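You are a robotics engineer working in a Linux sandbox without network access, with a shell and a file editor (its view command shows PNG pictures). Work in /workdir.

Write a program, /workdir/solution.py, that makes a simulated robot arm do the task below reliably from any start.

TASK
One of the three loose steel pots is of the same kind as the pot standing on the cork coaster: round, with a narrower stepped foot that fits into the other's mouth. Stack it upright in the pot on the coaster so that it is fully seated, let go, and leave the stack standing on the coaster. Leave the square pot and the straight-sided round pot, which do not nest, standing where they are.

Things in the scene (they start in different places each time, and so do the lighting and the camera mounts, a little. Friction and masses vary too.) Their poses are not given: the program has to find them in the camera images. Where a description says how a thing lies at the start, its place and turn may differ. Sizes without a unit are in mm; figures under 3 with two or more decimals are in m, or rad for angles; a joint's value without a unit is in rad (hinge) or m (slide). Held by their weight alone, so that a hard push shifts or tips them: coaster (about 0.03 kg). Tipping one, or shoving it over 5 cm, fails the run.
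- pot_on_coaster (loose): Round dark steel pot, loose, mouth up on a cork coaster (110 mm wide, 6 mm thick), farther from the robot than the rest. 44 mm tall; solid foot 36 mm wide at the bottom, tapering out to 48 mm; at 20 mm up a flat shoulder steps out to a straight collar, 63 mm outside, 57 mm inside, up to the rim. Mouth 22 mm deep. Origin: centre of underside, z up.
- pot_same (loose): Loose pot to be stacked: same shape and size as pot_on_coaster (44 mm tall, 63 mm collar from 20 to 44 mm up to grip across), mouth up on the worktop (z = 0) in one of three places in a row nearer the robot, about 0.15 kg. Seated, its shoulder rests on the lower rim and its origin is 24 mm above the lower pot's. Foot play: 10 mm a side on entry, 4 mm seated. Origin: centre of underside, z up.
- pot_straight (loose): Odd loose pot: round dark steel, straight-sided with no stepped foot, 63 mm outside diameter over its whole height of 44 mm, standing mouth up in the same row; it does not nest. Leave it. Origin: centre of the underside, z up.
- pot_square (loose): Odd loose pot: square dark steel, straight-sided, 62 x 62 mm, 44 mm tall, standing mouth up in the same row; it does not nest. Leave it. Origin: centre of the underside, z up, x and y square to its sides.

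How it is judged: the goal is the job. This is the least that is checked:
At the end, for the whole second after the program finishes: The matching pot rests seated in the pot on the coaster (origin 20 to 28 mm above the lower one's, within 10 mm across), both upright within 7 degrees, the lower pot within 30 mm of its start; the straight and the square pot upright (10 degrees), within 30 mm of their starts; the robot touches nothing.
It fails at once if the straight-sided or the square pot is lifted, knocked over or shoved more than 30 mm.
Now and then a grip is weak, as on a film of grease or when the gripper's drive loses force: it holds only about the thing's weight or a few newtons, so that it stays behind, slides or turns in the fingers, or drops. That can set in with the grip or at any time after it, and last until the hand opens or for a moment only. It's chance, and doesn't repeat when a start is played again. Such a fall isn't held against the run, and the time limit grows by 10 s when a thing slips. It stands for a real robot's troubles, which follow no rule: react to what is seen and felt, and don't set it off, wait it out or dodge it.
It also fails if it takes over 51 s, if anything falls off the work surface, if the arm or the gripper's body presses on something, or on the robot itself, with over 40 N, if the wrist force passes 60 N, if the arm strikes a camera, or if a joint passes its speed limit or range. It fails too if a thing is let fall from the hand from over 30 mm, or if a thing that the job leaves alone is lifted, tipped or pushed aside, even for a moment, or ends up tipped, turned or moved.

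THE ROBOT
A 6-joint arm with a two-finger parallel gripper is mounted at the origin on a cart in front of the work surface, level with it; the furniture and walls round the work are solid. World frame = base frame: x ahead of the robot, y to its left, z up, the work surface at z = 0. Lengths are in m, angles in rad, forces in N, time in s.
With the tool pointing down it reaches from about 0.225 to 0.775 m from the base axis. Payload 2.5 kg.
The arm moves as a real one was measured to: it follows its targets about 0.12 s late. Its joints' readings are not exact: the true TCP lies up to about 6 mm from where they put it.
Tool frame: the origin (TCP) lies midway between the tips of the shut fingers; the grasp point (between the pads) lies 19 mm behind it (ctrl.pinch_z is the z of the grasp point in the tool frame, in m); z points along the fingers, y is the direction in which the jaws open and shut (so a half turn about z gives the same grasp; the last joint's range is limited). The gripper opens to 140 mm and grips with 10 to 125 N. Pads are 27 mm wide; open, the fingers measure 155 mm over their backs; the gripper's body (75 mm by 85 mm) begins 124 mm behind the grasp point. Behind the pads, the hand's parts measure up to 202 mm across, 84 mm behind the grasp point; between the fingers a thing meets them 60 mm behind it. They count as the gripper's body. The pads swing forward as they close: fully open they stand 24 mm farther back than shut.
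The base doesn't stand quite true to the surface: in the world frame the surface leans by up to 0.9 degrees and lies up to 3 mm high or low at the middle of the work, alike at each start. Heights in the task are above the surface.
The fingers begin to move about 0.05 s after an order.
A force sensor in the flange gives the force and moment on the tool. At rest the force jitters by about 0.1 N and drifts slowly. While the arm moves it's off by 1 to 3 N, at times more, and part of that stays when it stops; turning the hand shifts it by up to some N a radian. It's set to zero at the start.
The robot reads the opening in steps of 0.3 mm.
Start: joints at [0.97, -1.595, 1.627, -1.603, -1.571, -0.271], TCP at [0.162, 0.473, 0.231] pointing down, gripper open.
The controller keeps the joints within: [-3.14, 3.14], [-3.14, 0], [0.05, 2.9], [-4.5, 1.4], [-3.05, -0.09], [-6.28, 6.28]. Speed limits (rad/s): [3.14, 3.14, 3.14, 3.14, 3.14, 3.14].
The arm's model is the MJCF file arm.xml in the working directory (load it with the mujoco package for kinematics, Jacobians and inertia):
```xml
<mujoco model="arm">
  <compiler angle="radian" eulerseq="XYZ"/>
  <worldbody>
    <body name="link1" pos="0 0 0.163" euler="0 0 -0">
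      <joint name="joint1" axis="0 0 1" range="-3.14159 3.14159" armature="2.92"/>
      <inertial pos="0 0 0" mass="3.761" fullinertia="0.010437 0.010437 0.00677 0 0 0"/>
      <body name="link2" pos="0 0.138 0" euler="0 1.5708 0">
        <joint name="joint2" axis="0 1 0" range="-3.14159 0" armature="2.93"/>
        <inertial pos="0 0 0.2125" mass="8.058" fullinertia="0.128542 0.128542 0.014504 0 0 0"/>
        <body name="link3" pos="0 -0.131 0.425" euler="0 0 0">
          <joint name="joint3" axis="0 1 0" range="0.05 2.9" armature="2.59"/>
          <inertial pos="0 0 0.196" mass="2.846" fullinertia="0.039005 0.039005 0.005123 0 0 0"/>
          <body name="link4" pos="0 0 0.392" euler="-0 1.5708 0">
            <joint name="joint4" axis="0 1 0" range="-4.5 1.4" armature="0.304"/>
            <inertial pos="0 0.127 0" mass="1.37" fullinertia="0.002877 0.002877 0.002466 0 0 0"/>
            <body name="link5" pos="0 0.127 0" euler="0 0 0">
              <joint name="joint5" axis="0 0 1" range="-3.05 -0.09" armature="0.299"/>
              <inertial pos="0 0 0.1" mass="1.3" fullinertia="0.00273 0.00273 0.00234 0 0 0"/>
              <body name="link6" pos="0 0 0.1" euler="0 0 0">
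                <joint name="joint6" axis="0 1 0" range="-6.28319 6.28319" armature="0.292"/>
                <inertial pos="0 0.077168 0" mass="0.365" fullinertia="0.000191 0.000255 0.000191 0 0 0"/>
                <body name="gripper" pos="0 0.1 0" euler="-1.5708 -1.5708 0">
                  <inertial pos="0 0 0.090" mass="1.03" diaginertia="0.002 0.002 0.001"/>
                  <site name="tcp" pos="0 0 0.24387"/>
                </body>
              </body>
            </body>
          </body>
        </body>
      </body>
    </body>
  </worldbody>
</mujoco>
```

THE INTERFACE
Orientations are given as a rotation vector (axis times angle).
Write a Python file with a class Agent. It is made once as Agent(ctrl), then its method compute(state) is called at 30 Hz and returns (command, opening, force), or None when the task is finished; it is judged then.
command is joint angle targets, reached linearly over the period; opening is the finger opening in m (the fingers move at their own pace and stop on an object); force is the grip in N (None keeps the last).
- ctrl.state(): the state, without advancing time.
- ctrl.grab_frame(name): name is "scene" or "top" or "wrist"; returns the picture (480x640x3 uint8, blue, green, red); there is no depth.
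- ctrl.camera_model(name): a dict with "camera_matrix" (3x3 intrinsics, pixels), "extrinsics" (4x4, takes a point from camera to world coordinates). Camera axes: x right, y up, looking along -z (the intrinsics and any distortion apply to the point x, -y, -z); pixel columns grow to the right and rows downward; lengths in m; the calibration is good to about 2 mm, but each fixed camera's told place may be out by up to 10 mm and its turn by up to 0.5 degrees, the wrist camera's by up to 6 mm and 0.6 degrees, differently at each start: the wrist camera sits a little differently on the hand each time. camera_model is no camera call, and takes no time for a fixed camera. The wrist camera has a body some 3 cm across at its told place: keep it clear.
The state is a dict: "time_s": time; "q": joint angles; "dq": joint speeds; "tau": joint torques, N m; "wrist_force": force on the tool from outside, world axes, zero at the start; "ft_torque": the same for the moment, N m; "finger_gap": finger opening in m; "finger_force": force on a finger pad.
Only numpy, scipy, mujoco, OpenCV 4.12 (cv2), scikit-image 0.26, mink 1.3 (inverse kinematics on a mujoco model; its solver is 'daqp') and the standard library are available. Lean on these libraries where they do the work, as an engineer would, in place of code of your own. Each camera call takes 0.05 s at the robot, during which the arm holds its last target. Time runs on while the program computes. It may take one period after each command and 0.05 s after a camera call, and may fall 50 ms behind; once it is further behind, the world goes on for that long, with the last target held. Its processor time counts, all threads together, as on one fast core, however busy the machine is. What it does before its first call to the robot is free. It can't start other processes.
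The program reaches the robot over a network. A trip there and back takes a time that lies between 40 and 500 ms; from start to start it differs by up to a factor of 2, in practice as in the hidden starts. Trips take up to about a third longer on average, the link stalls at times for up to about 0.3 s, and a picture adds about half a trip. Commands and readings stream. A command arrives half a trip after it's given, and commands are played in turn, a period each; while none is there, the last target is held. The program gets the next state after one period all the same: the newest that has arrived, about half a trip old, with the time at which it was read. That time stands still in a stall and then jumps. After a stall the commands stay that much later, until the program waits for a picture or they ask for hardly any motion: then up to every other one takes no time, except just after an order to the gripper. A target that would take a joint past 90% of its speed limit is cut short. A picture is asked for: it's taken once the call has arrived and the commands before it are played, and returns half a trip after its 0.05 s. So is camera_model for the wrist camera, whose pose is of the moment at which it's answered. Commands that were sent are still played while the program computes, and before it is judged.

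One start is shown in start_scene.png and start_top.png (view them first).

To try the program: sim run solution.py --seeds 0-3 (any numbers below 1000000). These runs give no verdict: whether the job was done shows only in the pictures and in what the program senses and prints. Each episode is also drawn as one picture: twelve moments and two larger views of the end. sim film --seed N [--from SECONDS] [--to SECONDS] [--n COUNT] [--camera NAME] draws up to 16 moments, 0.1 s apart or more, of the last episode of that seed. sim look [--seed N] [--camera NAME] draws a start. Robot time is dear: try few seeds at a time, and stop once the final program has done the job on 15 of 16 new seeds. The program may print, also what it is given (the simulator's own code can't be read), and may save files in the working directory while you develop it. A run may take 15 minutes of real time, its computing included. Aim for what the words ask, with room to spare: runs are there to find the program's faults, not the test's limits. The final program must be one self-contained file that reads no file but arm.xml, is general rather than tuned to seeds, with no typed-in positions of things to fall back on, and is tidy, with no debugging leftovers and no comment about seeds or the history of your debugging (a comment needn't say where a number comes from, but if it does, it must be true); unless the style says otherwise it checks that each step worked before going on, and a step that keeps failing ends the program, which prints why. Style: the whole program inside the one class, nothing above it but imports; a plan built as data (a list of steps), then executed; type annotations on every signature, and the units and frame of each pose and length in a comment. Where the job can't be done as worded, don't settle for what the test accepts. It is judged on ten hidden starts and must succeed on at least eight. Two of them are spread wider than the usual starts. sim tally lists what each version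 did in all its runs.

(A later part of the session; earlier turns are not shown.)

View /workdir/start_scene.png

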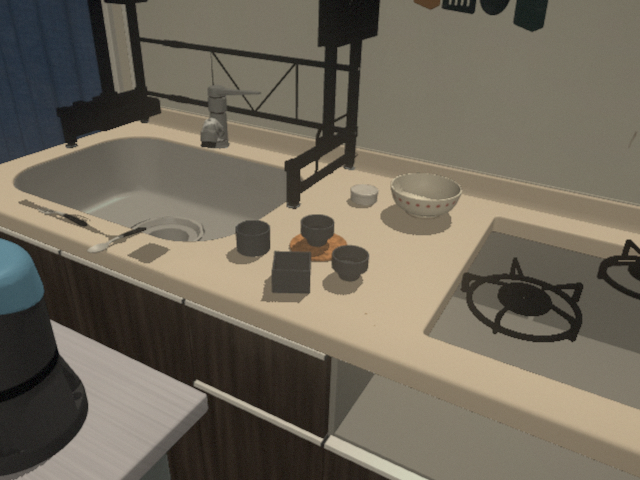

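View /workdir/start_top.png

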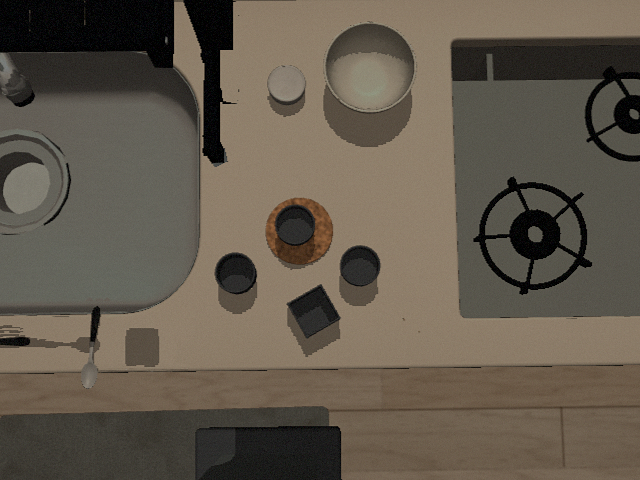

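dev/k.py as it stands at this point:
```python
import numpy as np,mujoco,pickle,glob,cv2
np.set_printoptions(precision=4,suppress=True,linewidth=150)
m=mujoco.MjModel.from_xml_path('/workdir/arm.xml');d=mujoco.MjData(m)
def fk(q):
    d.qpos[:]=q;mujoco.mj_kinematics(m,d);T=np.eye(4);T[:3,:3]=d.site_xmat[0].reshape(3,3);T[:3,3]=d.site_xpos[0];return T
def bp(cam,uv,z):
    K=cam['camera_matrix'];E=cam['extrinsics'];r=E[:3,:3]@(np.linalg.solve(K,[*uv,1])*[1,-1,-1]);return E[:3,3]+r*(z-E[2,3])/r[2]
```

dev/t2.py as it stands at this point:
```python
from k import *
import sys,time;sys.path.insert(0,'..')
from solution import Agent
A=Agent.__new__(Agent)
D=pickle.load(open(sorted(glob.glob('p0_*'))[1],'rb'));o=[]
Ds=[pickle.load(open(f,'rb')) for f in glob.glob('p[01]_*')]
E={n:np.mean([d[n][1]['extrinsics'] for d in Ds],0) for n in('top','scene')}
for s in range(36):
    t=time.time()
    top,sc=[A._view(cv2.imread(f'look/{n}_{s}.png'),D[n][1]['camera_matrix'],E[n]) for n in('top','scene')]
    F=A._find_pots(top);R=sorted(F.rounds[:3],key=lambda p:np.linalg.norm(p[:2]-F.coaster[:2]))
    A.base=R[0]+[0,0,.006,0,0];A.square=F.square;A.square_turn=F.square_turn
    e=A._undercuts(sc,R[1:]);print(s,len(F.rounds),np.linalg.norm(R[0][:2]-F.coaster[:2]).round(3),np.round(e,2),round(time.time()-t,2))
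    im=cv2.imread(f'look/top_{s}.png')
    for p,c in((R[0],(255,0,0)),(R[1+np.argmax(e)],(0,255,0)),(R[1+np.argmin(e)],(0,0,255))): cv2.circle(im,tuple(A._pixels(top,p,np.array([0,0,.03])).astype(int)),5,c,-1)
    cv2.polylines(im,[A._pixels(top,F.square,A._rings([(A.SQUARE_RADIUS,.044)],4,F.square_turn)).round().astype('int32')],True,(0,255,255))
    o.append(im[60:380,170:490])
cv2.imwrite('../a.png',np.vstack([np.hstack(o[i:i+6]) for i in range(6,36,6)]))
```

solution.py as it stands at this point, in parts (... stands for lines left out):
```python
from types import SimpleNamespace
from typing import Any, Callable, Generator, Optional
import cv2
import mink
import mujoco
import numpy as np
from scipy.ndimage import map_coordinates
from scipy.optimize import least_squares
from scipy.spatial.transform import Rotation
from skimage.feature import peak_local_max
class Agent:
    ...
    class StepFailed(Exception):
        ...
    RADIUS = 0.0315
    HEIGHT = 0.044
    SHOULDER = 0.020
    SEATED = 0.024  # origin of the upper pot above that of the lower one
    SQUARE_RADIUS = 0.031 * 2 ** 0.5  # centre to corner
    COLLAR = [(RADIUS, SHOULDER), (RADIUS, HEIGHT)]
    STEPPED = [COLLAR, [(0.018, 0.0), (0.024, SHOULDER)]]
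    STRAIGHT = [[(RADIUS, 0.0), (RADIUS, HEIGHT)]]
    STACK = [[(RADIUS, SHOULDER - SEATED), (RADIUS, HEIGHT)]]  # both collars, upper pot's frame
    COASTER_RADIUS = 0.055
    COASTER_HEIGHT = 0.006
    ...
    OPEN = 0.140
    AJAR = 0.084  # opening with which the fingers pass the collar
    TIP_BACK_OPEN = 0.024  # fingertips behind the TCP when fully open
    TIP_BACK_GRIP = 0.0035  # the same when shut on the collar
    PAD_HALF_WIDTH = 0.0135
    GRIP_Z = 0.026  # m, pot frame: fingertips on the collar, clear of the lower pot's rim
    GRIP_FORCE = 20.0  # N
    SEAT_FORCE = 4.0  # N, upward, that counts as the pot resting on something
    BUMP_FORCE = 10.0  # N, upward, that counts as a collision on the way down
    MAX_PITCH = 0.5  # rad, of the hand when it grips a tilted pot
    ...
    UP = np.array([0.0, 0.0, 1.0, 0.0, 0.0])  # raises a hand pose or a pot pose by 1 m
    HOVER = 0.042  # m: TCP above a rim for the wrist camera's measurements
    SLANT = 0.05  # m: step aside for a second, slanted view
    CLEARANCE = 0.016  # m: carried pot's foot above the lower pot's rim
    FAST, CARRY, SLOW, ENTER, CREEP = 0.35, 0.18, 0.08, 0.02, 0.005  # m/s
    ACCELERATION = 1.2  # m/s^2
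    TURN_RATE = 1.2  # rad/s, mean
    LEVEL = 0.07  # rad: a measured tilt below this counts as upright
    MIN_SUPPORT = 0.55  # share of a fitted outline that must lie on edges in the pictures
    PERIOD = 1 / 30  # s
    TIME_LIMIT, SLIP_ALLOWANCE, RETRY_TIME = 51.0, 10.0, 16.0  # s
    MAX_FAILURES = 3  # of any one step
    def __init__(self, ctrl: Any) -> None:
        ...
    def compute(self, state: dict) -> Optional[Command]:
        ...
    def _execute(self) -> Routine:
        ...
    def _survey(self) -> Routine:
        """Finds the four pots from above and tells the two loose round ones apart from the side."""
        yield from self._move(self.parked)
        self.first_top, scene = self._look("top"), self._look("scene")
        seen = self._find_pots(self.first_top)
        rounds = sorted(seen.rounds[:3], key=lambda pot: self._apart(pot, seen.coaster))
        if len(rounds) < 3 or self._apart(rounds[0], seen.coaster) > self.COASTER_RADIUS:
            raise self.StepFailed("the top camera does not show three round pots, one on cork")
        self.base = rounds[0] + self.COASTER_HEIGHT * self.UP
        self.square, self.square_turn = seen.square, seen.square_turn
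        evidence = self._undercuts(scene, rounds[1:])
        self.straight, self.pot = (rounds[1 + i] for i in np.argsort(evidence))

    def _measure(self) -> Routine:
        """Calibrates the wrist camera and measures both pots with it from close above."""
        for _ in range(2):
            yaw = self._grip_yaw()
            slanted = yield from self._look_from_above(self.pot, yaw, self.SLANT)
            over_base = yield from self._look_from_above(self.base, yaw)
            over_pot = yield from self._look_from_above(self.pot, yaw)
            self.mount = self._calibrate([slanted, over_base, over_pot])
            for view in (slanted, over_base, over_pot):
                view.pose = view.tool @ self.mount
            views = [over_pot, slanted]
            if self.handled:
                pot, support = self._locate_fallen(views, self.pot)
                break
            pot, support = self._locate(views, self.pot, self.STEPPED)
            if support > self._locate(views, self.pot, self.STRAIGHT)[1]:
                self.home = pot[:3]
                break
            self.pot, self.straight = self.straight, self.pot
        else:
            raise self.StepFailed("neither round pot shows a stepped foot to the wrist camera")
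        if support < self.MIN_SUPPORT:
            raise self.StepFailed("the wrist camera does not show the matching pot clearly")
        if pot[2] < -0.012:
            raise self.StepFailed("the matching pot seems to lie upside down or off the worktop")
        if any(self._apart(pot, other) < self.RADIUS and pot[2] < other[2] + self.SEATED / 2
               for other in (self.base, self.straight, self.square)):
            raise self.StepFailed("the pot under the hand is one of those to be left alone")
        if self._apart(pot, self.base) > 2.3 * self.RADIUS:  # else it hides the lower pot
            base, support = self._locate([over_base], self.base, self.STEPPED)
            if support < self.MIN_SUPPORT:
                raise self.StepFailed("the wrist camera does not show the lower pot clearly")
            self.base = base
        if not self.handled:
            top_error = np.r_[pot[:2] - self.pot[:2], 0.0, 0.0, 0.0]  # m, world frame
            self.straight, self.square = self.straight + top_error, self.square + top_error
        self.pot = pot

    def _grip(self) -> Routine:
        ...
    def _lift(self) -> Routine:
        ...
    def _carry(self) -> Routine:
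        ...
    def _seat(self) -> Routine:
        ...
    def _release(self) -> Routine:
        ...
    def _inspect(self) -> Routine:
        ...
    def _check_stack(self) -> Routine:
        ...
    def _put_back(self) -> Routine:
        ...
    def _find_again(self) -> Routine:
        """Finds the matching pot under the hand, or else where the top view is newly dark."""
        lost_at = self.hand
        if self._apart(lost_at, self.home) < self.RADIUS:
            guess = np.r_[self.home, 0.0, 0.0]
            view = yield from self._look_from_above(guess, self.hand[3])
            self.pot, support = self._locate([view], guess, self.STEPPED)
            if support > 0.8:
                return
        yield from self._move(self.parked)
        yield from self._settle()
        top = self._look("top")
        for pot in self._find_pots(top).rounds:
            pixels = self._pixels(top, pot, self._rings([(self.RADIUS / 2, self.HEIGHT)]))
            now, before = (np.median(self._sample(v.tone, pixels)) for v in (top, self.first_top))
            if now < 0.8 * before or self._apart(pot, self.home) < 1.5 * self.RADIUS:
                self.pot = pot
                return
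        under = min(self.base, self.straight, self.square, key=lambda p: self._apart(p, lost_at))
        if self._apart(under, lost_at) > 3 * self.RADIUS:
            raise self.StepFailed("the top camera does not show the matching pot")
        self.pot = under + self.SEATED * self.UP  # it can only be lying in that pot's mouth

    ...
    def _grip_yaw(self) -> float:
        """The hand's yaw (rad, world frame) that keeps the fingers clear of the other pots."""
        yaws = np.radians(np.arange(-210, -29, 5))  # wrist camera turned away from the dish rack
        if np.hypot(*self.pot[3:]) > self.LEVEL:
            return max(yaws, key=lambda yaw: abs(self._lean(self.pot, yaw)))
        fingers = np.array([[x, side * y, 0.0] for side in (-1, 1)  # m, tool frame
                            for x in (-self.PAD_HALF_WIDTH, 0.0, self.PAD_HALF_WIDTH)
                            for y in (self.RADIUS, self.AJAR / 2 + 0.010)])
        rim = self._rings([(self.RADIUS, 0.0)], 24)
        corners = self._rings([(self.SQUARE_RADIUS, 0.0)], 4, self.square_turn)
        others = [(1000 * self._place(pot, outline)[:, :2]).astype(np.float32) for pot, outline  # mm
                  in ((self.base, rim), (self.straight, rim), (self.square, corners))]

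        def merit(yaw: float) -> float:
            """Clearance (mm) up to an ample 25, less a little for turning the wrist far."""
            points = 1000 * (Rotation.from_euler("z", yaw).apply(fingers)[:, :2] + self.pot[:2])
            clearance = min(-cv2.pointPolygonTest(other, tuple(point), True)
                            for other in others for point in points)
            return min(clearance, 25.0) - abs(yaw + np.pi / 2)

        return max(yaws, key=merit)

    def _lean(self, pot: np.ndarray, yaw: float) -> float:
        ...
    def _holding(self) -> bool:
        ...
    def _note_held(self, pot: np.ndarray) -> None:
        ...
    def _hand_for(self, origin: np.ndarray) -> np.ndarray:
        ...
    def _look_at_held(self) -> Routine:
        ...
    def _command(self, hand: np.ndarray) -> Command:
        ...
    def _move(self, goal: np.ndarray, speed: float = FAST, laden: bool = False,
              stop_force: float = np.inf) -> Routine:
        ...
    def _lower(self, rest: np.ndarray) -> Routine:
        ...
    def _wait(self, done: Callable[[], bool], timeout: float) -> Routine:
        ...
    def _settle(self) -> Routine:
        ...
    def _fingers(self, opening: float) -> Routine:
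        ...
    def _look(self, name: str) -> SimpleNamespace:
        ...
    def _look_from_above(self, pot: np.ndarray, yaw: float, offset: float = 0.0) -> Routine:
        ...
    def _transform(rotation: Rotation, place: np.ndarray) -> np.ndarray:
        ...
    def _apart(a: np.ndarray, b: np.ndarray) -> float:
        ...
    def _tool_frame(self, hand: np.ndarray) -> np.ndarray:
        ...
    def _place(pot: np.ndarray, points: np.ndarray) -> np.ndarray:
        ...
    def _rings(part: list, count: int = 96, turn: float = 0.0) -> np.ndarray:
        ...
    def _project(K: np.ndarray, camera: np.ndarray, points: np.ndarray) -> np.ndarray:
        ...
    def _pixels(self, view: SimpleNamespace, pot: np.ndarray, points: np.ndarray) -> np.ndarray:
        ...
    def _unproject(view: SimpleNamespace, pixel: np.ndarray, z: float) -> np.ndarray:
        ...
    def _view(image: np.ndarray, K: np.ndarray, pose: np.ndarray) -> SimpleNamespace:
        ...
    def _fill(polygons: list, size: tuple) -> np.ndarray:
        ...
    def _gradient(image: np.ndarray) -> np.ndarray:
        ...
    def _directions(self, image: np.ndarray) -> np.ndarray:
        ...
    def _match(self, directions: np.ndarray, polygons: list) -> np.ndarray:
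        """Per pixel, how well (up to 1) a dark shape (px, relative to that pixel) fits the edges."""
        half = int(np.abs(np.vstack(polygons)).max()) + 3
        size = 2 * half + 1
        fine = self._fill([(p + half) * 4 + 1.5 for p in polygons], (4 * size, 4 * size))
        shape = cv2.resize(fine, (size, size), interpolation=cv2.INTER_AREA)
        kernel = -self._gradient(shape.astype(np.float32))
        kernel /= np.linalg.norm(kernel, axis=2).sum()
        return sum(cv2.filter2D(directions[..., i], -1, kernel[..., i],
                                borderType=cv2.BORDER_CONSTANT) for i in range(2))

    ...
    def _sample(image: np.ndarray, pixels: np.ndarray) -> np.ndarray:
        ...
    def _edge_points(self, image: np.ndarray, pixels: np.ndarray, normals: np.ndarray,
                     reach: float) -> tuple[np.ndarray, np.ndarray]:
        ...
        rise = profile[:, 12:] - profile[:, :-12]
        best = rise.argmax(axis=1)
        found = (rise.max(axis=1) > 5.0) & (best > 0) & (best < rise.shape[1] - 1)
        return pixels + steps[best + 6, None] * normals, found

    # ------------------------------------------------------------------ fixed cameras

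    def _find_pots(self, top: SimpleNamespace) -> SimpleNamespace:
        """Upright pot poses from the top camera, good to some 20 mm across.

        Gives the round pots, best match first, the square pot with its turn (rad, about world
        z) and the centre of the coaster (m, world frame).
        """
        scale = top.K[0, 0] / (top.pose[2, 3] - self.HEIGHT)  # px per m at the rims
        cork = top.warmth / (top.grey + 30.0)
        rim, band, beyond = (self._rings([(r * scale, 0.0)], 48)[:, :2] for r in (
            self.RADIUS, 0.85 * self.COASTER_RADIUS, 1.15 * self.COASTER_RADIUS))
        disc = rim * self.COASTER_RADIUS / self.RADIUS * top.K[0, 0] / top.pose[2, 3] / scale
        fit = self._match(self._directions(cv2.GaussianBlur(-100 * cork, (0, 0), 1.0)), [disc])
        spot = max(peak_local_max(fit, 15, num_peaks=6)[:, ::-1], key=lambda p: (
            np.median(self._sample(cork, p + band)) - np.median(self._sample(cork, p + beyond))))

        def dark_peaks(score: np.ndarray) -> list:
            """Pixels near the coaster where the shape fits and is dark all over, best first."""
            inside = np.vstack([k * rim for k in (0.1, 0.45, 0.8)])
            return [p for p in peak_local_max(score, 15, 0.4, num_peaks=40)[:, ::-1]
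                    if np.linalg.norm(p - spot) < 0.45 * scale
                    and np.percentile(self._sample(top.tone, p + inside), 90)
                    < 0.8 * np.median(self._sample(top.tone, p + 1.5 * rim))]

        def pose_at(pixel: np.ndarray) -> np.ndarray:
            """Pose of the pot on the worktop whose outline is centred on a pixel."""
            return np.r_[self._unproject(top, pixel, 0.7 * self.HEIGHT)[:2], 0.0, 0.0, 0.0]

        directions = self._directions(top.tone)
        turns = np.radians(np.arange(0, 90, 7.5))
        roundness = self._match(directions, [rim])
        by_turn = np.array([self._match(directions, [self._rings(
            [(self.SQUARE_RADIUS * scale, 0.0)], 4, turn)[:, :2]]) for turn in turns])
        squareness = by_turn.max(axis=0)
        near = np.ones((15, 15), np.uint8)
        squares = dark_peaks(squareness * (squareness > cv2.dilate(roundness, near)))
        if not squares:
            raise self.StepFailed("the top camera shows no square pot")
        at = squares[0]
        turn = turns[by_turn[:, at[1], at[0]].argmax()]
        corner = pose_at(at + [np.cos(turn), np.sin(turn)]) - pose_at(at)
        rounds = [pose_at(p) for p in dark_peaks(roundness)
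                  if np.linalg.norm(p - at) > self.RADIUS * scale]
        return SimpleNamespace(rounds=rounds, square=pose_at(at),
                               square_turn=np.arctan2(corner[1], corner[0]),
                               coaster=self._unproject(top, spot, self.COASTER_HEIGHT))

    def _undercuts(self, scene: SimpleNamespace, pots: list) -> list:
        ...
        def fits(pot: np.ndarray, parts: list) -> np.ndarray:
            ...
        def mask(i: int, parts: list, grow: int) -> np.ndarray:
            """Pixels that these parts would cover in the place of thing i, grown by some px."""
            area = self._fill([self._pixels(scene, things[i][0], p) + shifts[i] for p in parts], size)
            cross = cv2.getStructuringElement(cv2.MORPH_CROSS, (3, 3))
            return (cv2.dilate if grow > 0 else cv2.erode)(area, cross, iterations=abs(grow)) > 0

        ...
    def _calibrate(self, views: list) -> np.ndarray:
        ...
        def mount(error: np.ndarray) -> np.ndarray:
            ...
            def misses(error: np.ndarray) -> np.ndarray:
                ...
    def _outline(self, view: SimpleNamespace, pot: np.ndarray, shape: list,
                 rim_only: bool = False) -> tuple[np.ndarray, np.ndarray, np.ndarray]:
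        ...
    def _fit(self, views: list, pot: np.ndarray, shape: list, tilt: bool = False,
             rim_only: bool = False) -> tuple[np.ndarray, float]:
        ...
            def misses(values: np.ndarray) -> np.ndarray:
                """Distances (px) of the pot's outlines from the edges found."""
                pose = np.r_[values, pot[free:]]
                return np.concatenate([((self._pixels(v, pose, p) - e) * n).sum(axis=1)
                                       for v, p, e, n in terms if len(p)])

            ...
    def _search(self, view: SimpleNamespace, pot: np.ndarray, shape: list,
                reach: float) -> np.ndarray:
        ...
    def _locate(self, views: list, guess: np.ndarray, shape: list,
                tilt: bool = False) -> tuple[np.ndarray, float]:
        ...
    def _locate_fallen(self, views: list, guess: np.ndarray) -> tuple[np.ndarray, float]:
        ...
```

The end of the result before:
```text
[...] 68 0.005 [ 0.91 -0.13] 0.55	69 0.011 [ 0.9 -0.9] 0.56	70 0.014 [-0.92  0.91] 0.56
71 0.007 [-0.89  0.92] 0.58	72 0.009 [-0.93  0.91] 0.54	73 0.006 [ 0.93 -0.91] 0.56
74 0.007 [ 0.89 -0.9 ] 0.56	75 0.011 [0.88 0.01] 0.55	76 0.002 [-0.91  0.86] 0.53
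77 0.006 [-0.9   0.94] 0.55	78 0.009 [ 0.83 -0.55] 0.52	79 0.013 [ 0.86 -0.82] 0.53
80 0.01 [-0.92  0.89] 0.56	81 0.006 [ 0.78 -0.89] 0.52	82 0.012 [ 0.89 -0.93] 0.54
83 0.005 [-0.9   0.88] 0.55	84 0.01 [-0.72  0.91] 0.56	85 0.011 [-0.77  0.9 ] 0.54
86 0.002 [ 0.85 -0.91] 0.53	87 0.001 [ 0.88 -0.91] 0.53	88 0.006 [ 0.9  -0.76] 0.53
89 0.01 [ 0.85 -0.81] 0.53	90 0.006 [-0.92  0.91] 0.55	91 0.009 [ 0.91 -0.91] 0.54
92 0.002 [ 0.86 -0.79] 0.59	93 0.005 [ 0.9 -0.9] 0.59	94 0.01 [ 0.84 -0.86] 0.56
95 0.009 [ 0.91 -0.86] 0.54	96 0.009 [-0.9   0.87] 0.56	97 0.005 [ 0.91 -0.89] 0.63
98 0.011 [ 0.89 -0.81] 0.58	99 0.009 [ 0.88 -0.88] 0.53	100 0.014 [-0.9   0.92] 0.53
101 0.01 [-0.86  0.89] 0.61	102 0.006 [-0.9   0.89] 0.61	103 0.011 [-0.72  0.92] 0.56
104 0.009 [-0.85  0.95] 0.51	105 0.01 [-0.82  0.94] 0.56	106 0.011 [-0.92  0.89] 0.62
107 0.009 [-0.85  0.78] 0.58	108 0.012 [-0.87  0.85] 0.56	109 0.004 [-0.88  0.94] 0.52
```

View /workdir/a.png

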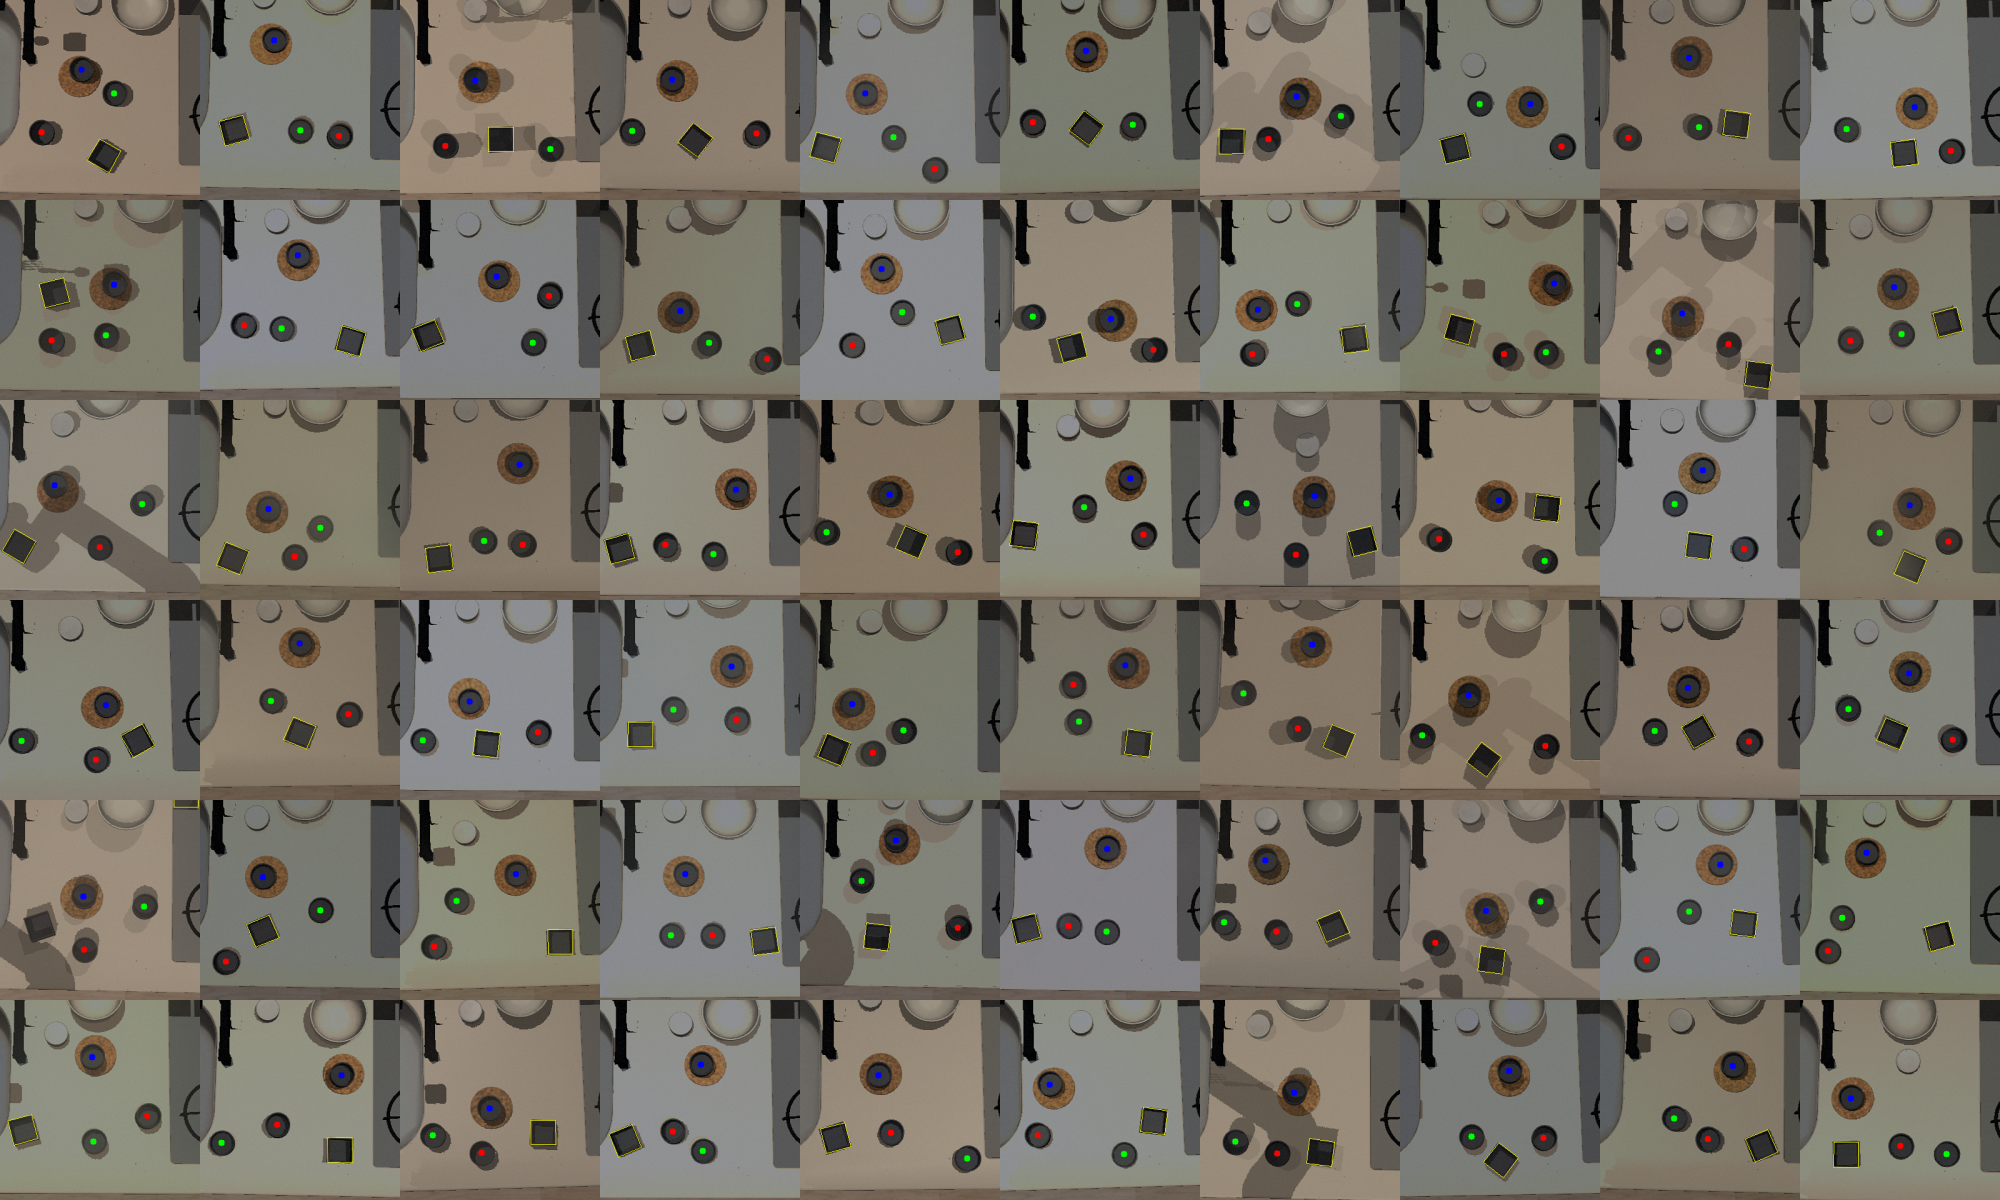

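```bash
cd /workdir; python - <<'E'
s=open('solution.py').read()
def between(a,b,new):
    global s
    i=s.index(a);j=s.index(b,i);s=s[:i]+new+s[j:]
def rep(a,b):
    global s
    assert s.count(a)==1,a
    s=s.replace(a,b)
between("        rounds = sorted(seen.rounds[:3]","    def _measure",'''        on_cork = [pot for pot in seen.rounds if self._apart(pot, seen.coaster) < 0.04]
        loose = [pot for pot in seen.rounds if self._apart(pot, seen.coaster) > 0.06][:2]
        if not on_cork or len(loose) < 2:
            raise self.StepFailed("the top camera does not show three round pots, one on cork")
        self.base = on_cork[0] + self.COASTER_HEIGHT * self.UP
        self.square, self.square_turn = seen.square, seen.square_turn
        self.straight, self.pot = (loose[i] for i in np.argsort(self._undercuts(scene, loose)))

''')
between("    def _find_pots","        directions = self._directions(top.tone)",'''    def _find_coaster(self, top: SimpleNamespace) -> np.ndarray:
        """Centre (m, world frame) of the cork-coloured disc in the top view."""
        radius = self.COASTER_RADIUS * top.K[0, 0] / top.pose[2, 3]  # px
        disc = self._rings([(radius, 0.0)], 48)[:, :2]
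        cork = top.warmth / (top.grey + 30.0)
        fit = self._match(self._directions(cv2.GaussianBlur(-100 * cork, (0, 0), 1.0)), [disc])
        spot = max(peak_local_max(fit, 15, num_peaks=6)[:, ::-1],
                   key=lambda p: np.median(self._sample(cork, p + 0.85 * disc))
                   - np.median(self._sample(cork, p + 1.15 * disc)))
        return self._unproject(top, spot, self.COASTER_HEIGHT)

    def _find_pots(self, top: SimpleNamespace) -> SimpleNamespace:
        """Upright pot poses from the top camera, good to some 20 mm across.

        Gives the round pots, best match first, the square pot with its turn (rad, about world
        z) and the centre of the coaster (m, world frame).
        """
        coaster = self._find_coaster(top)
        scale = top.K[0, 0] / (top.pose[2, 3] - self.HEIGHT)  # px per m at the rims
        rim = self._rings([(self.RADIUS * scale, 0.0)], 48)[:, :2]

        def pose_at(pixel: np.ndarray) -> np.ndarray:
            """Pose of the pot on the worktop whose outline is centred on a pixel."""
            return np.r_[self._unproject(top, pixel, 0.7 * self.HEIGHT)[:2], 0.0, 0.0, 0.0]

        def dark_peaks(score: np.ndarray) -> list:
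            """Pixels by or before the coaster where the shape fits and is dark, best first."""
            inside = np.vstack([k * rim for k in (0.1, 0.45, 0.8)])
            return [p for p in peak_local_max(score, 20, 0.4, num_peaks=40)[:, ::-1]
                    if self._apart(pose_at(p), coaster) < 0.5 and pose_at(p)[0] < coaster[0] + 0.12
                    and np.percentile(self._sample(top.tone, p + inside), 90)
                    < 0.8 * np.percentile(self._sample(top.tone, p + 1.5 * rim), 70)]

''')
rep('''square=pose_at(at),
                               square_turn=np.arctan2(corner[1], corner[0]),
                               coaster=self._unproject(top, spot, self.COASTER_HEIGHT))''','''square=pose_at(at), coaster=coaster,
                               square_turn=np.arctan2(corner[1], corner[0]))''')
rep('''.astype(np.float32) for pot, outline  # mm
                  in ((self.base, rim),''','''.astype(np.float32)  # mm, world frame
                  for pot, line in ((self.base, rim),''')
rep("self._place(pot, outline)","self._place(pot, line)")
rep("how well (up to 1) a dark shape (px, relative to that pixel) fits the edges.","how well (up to 1) a dark shape (px, relative to it) fits the edges.")
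rep("area = self._fill([self._pixels(scene, things[i][0], p) + shifts[i] for p in parts], size)","area = self._fill([self._pixels(scene, things[i][0], part) + shifts[i]\n                               for part in parts], size)")
rep("""                pose = np.r_[values, pot[free:]]""","""                pose = np.r_[values, pot[free:]]""")
rep("self.pot = under + self.SEATED * self.UP  # it can only be lying in that pot's mouth","self.pot = under + self.SEATED * self.UP  # look for it in that pot's mouth")
rep("        others = [(1000","        others = [(1000")
open('solution.py','w').write(s)
E
awk 'length>100{print FNR": "$0}' solution.py
cat > dev/t6.py <<'E'
from k import *
import sys,time;sys.path.insert(0,'..')
from solution import Agent
Ds=[pickle.load(open(f,'rb')) for f in glob.glob('p[01]_*')];o=[]
E={n:np.mean([d[n][1]['extrinsics'] for d in Ds],0) for n in('top','scene')}
for s in [*range(36),*range(50,110)]:
    A=Agent.__new__(Agent);A.parked=0;A._move=lambda p:iter(());A._look=lambda n:A._view(cv2.imread(f'look/{n}_{s}.png'),Ds[0][n][1]['camera_matrix'],E[n])
    list(A._survey());top=A.first_top
    im=cv2.imread(f'look/top_{s}.png')
    for p,c in((A.base,(255,0,0)),(A.pot,(0,255,0)),(A.straight,(0,0,255))): cv2.circle(im,tuple(A._pixels(top,p,np.array([0,0,.03])).astype(int)),7,c,-1)
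    cv2.polylines(im,[A._pixels(top,A.square,A._rings([(A.SQUARE_RADIUS,.044)],4,A.square_turn)).round().astype('int32')],True,(0,255,255),2)
    cv2.polylines(im,[A._pixels(top,A.pot,A._rings([(.052,.03)],2,A._grip_yaw()+np.pi/2)).round().astype('int32')],True,(255,255,255),2)
    o.append(cv2.resize(im[60:380,170:490],(165,165),interpolation=3))
cv2.imwrite('../a.png',np.vstack([np.hstack(o[i:i+12]) for i in range(0,96,12)]))
E
cd dev; python t6.py
```

View /workdir/a.png

```text
695:             error = least_squares(lambda e: np.r_[misses(e), e * [0.7, 0.7, 0.7, 2.0, 2.0, 0.7]], error).x
```

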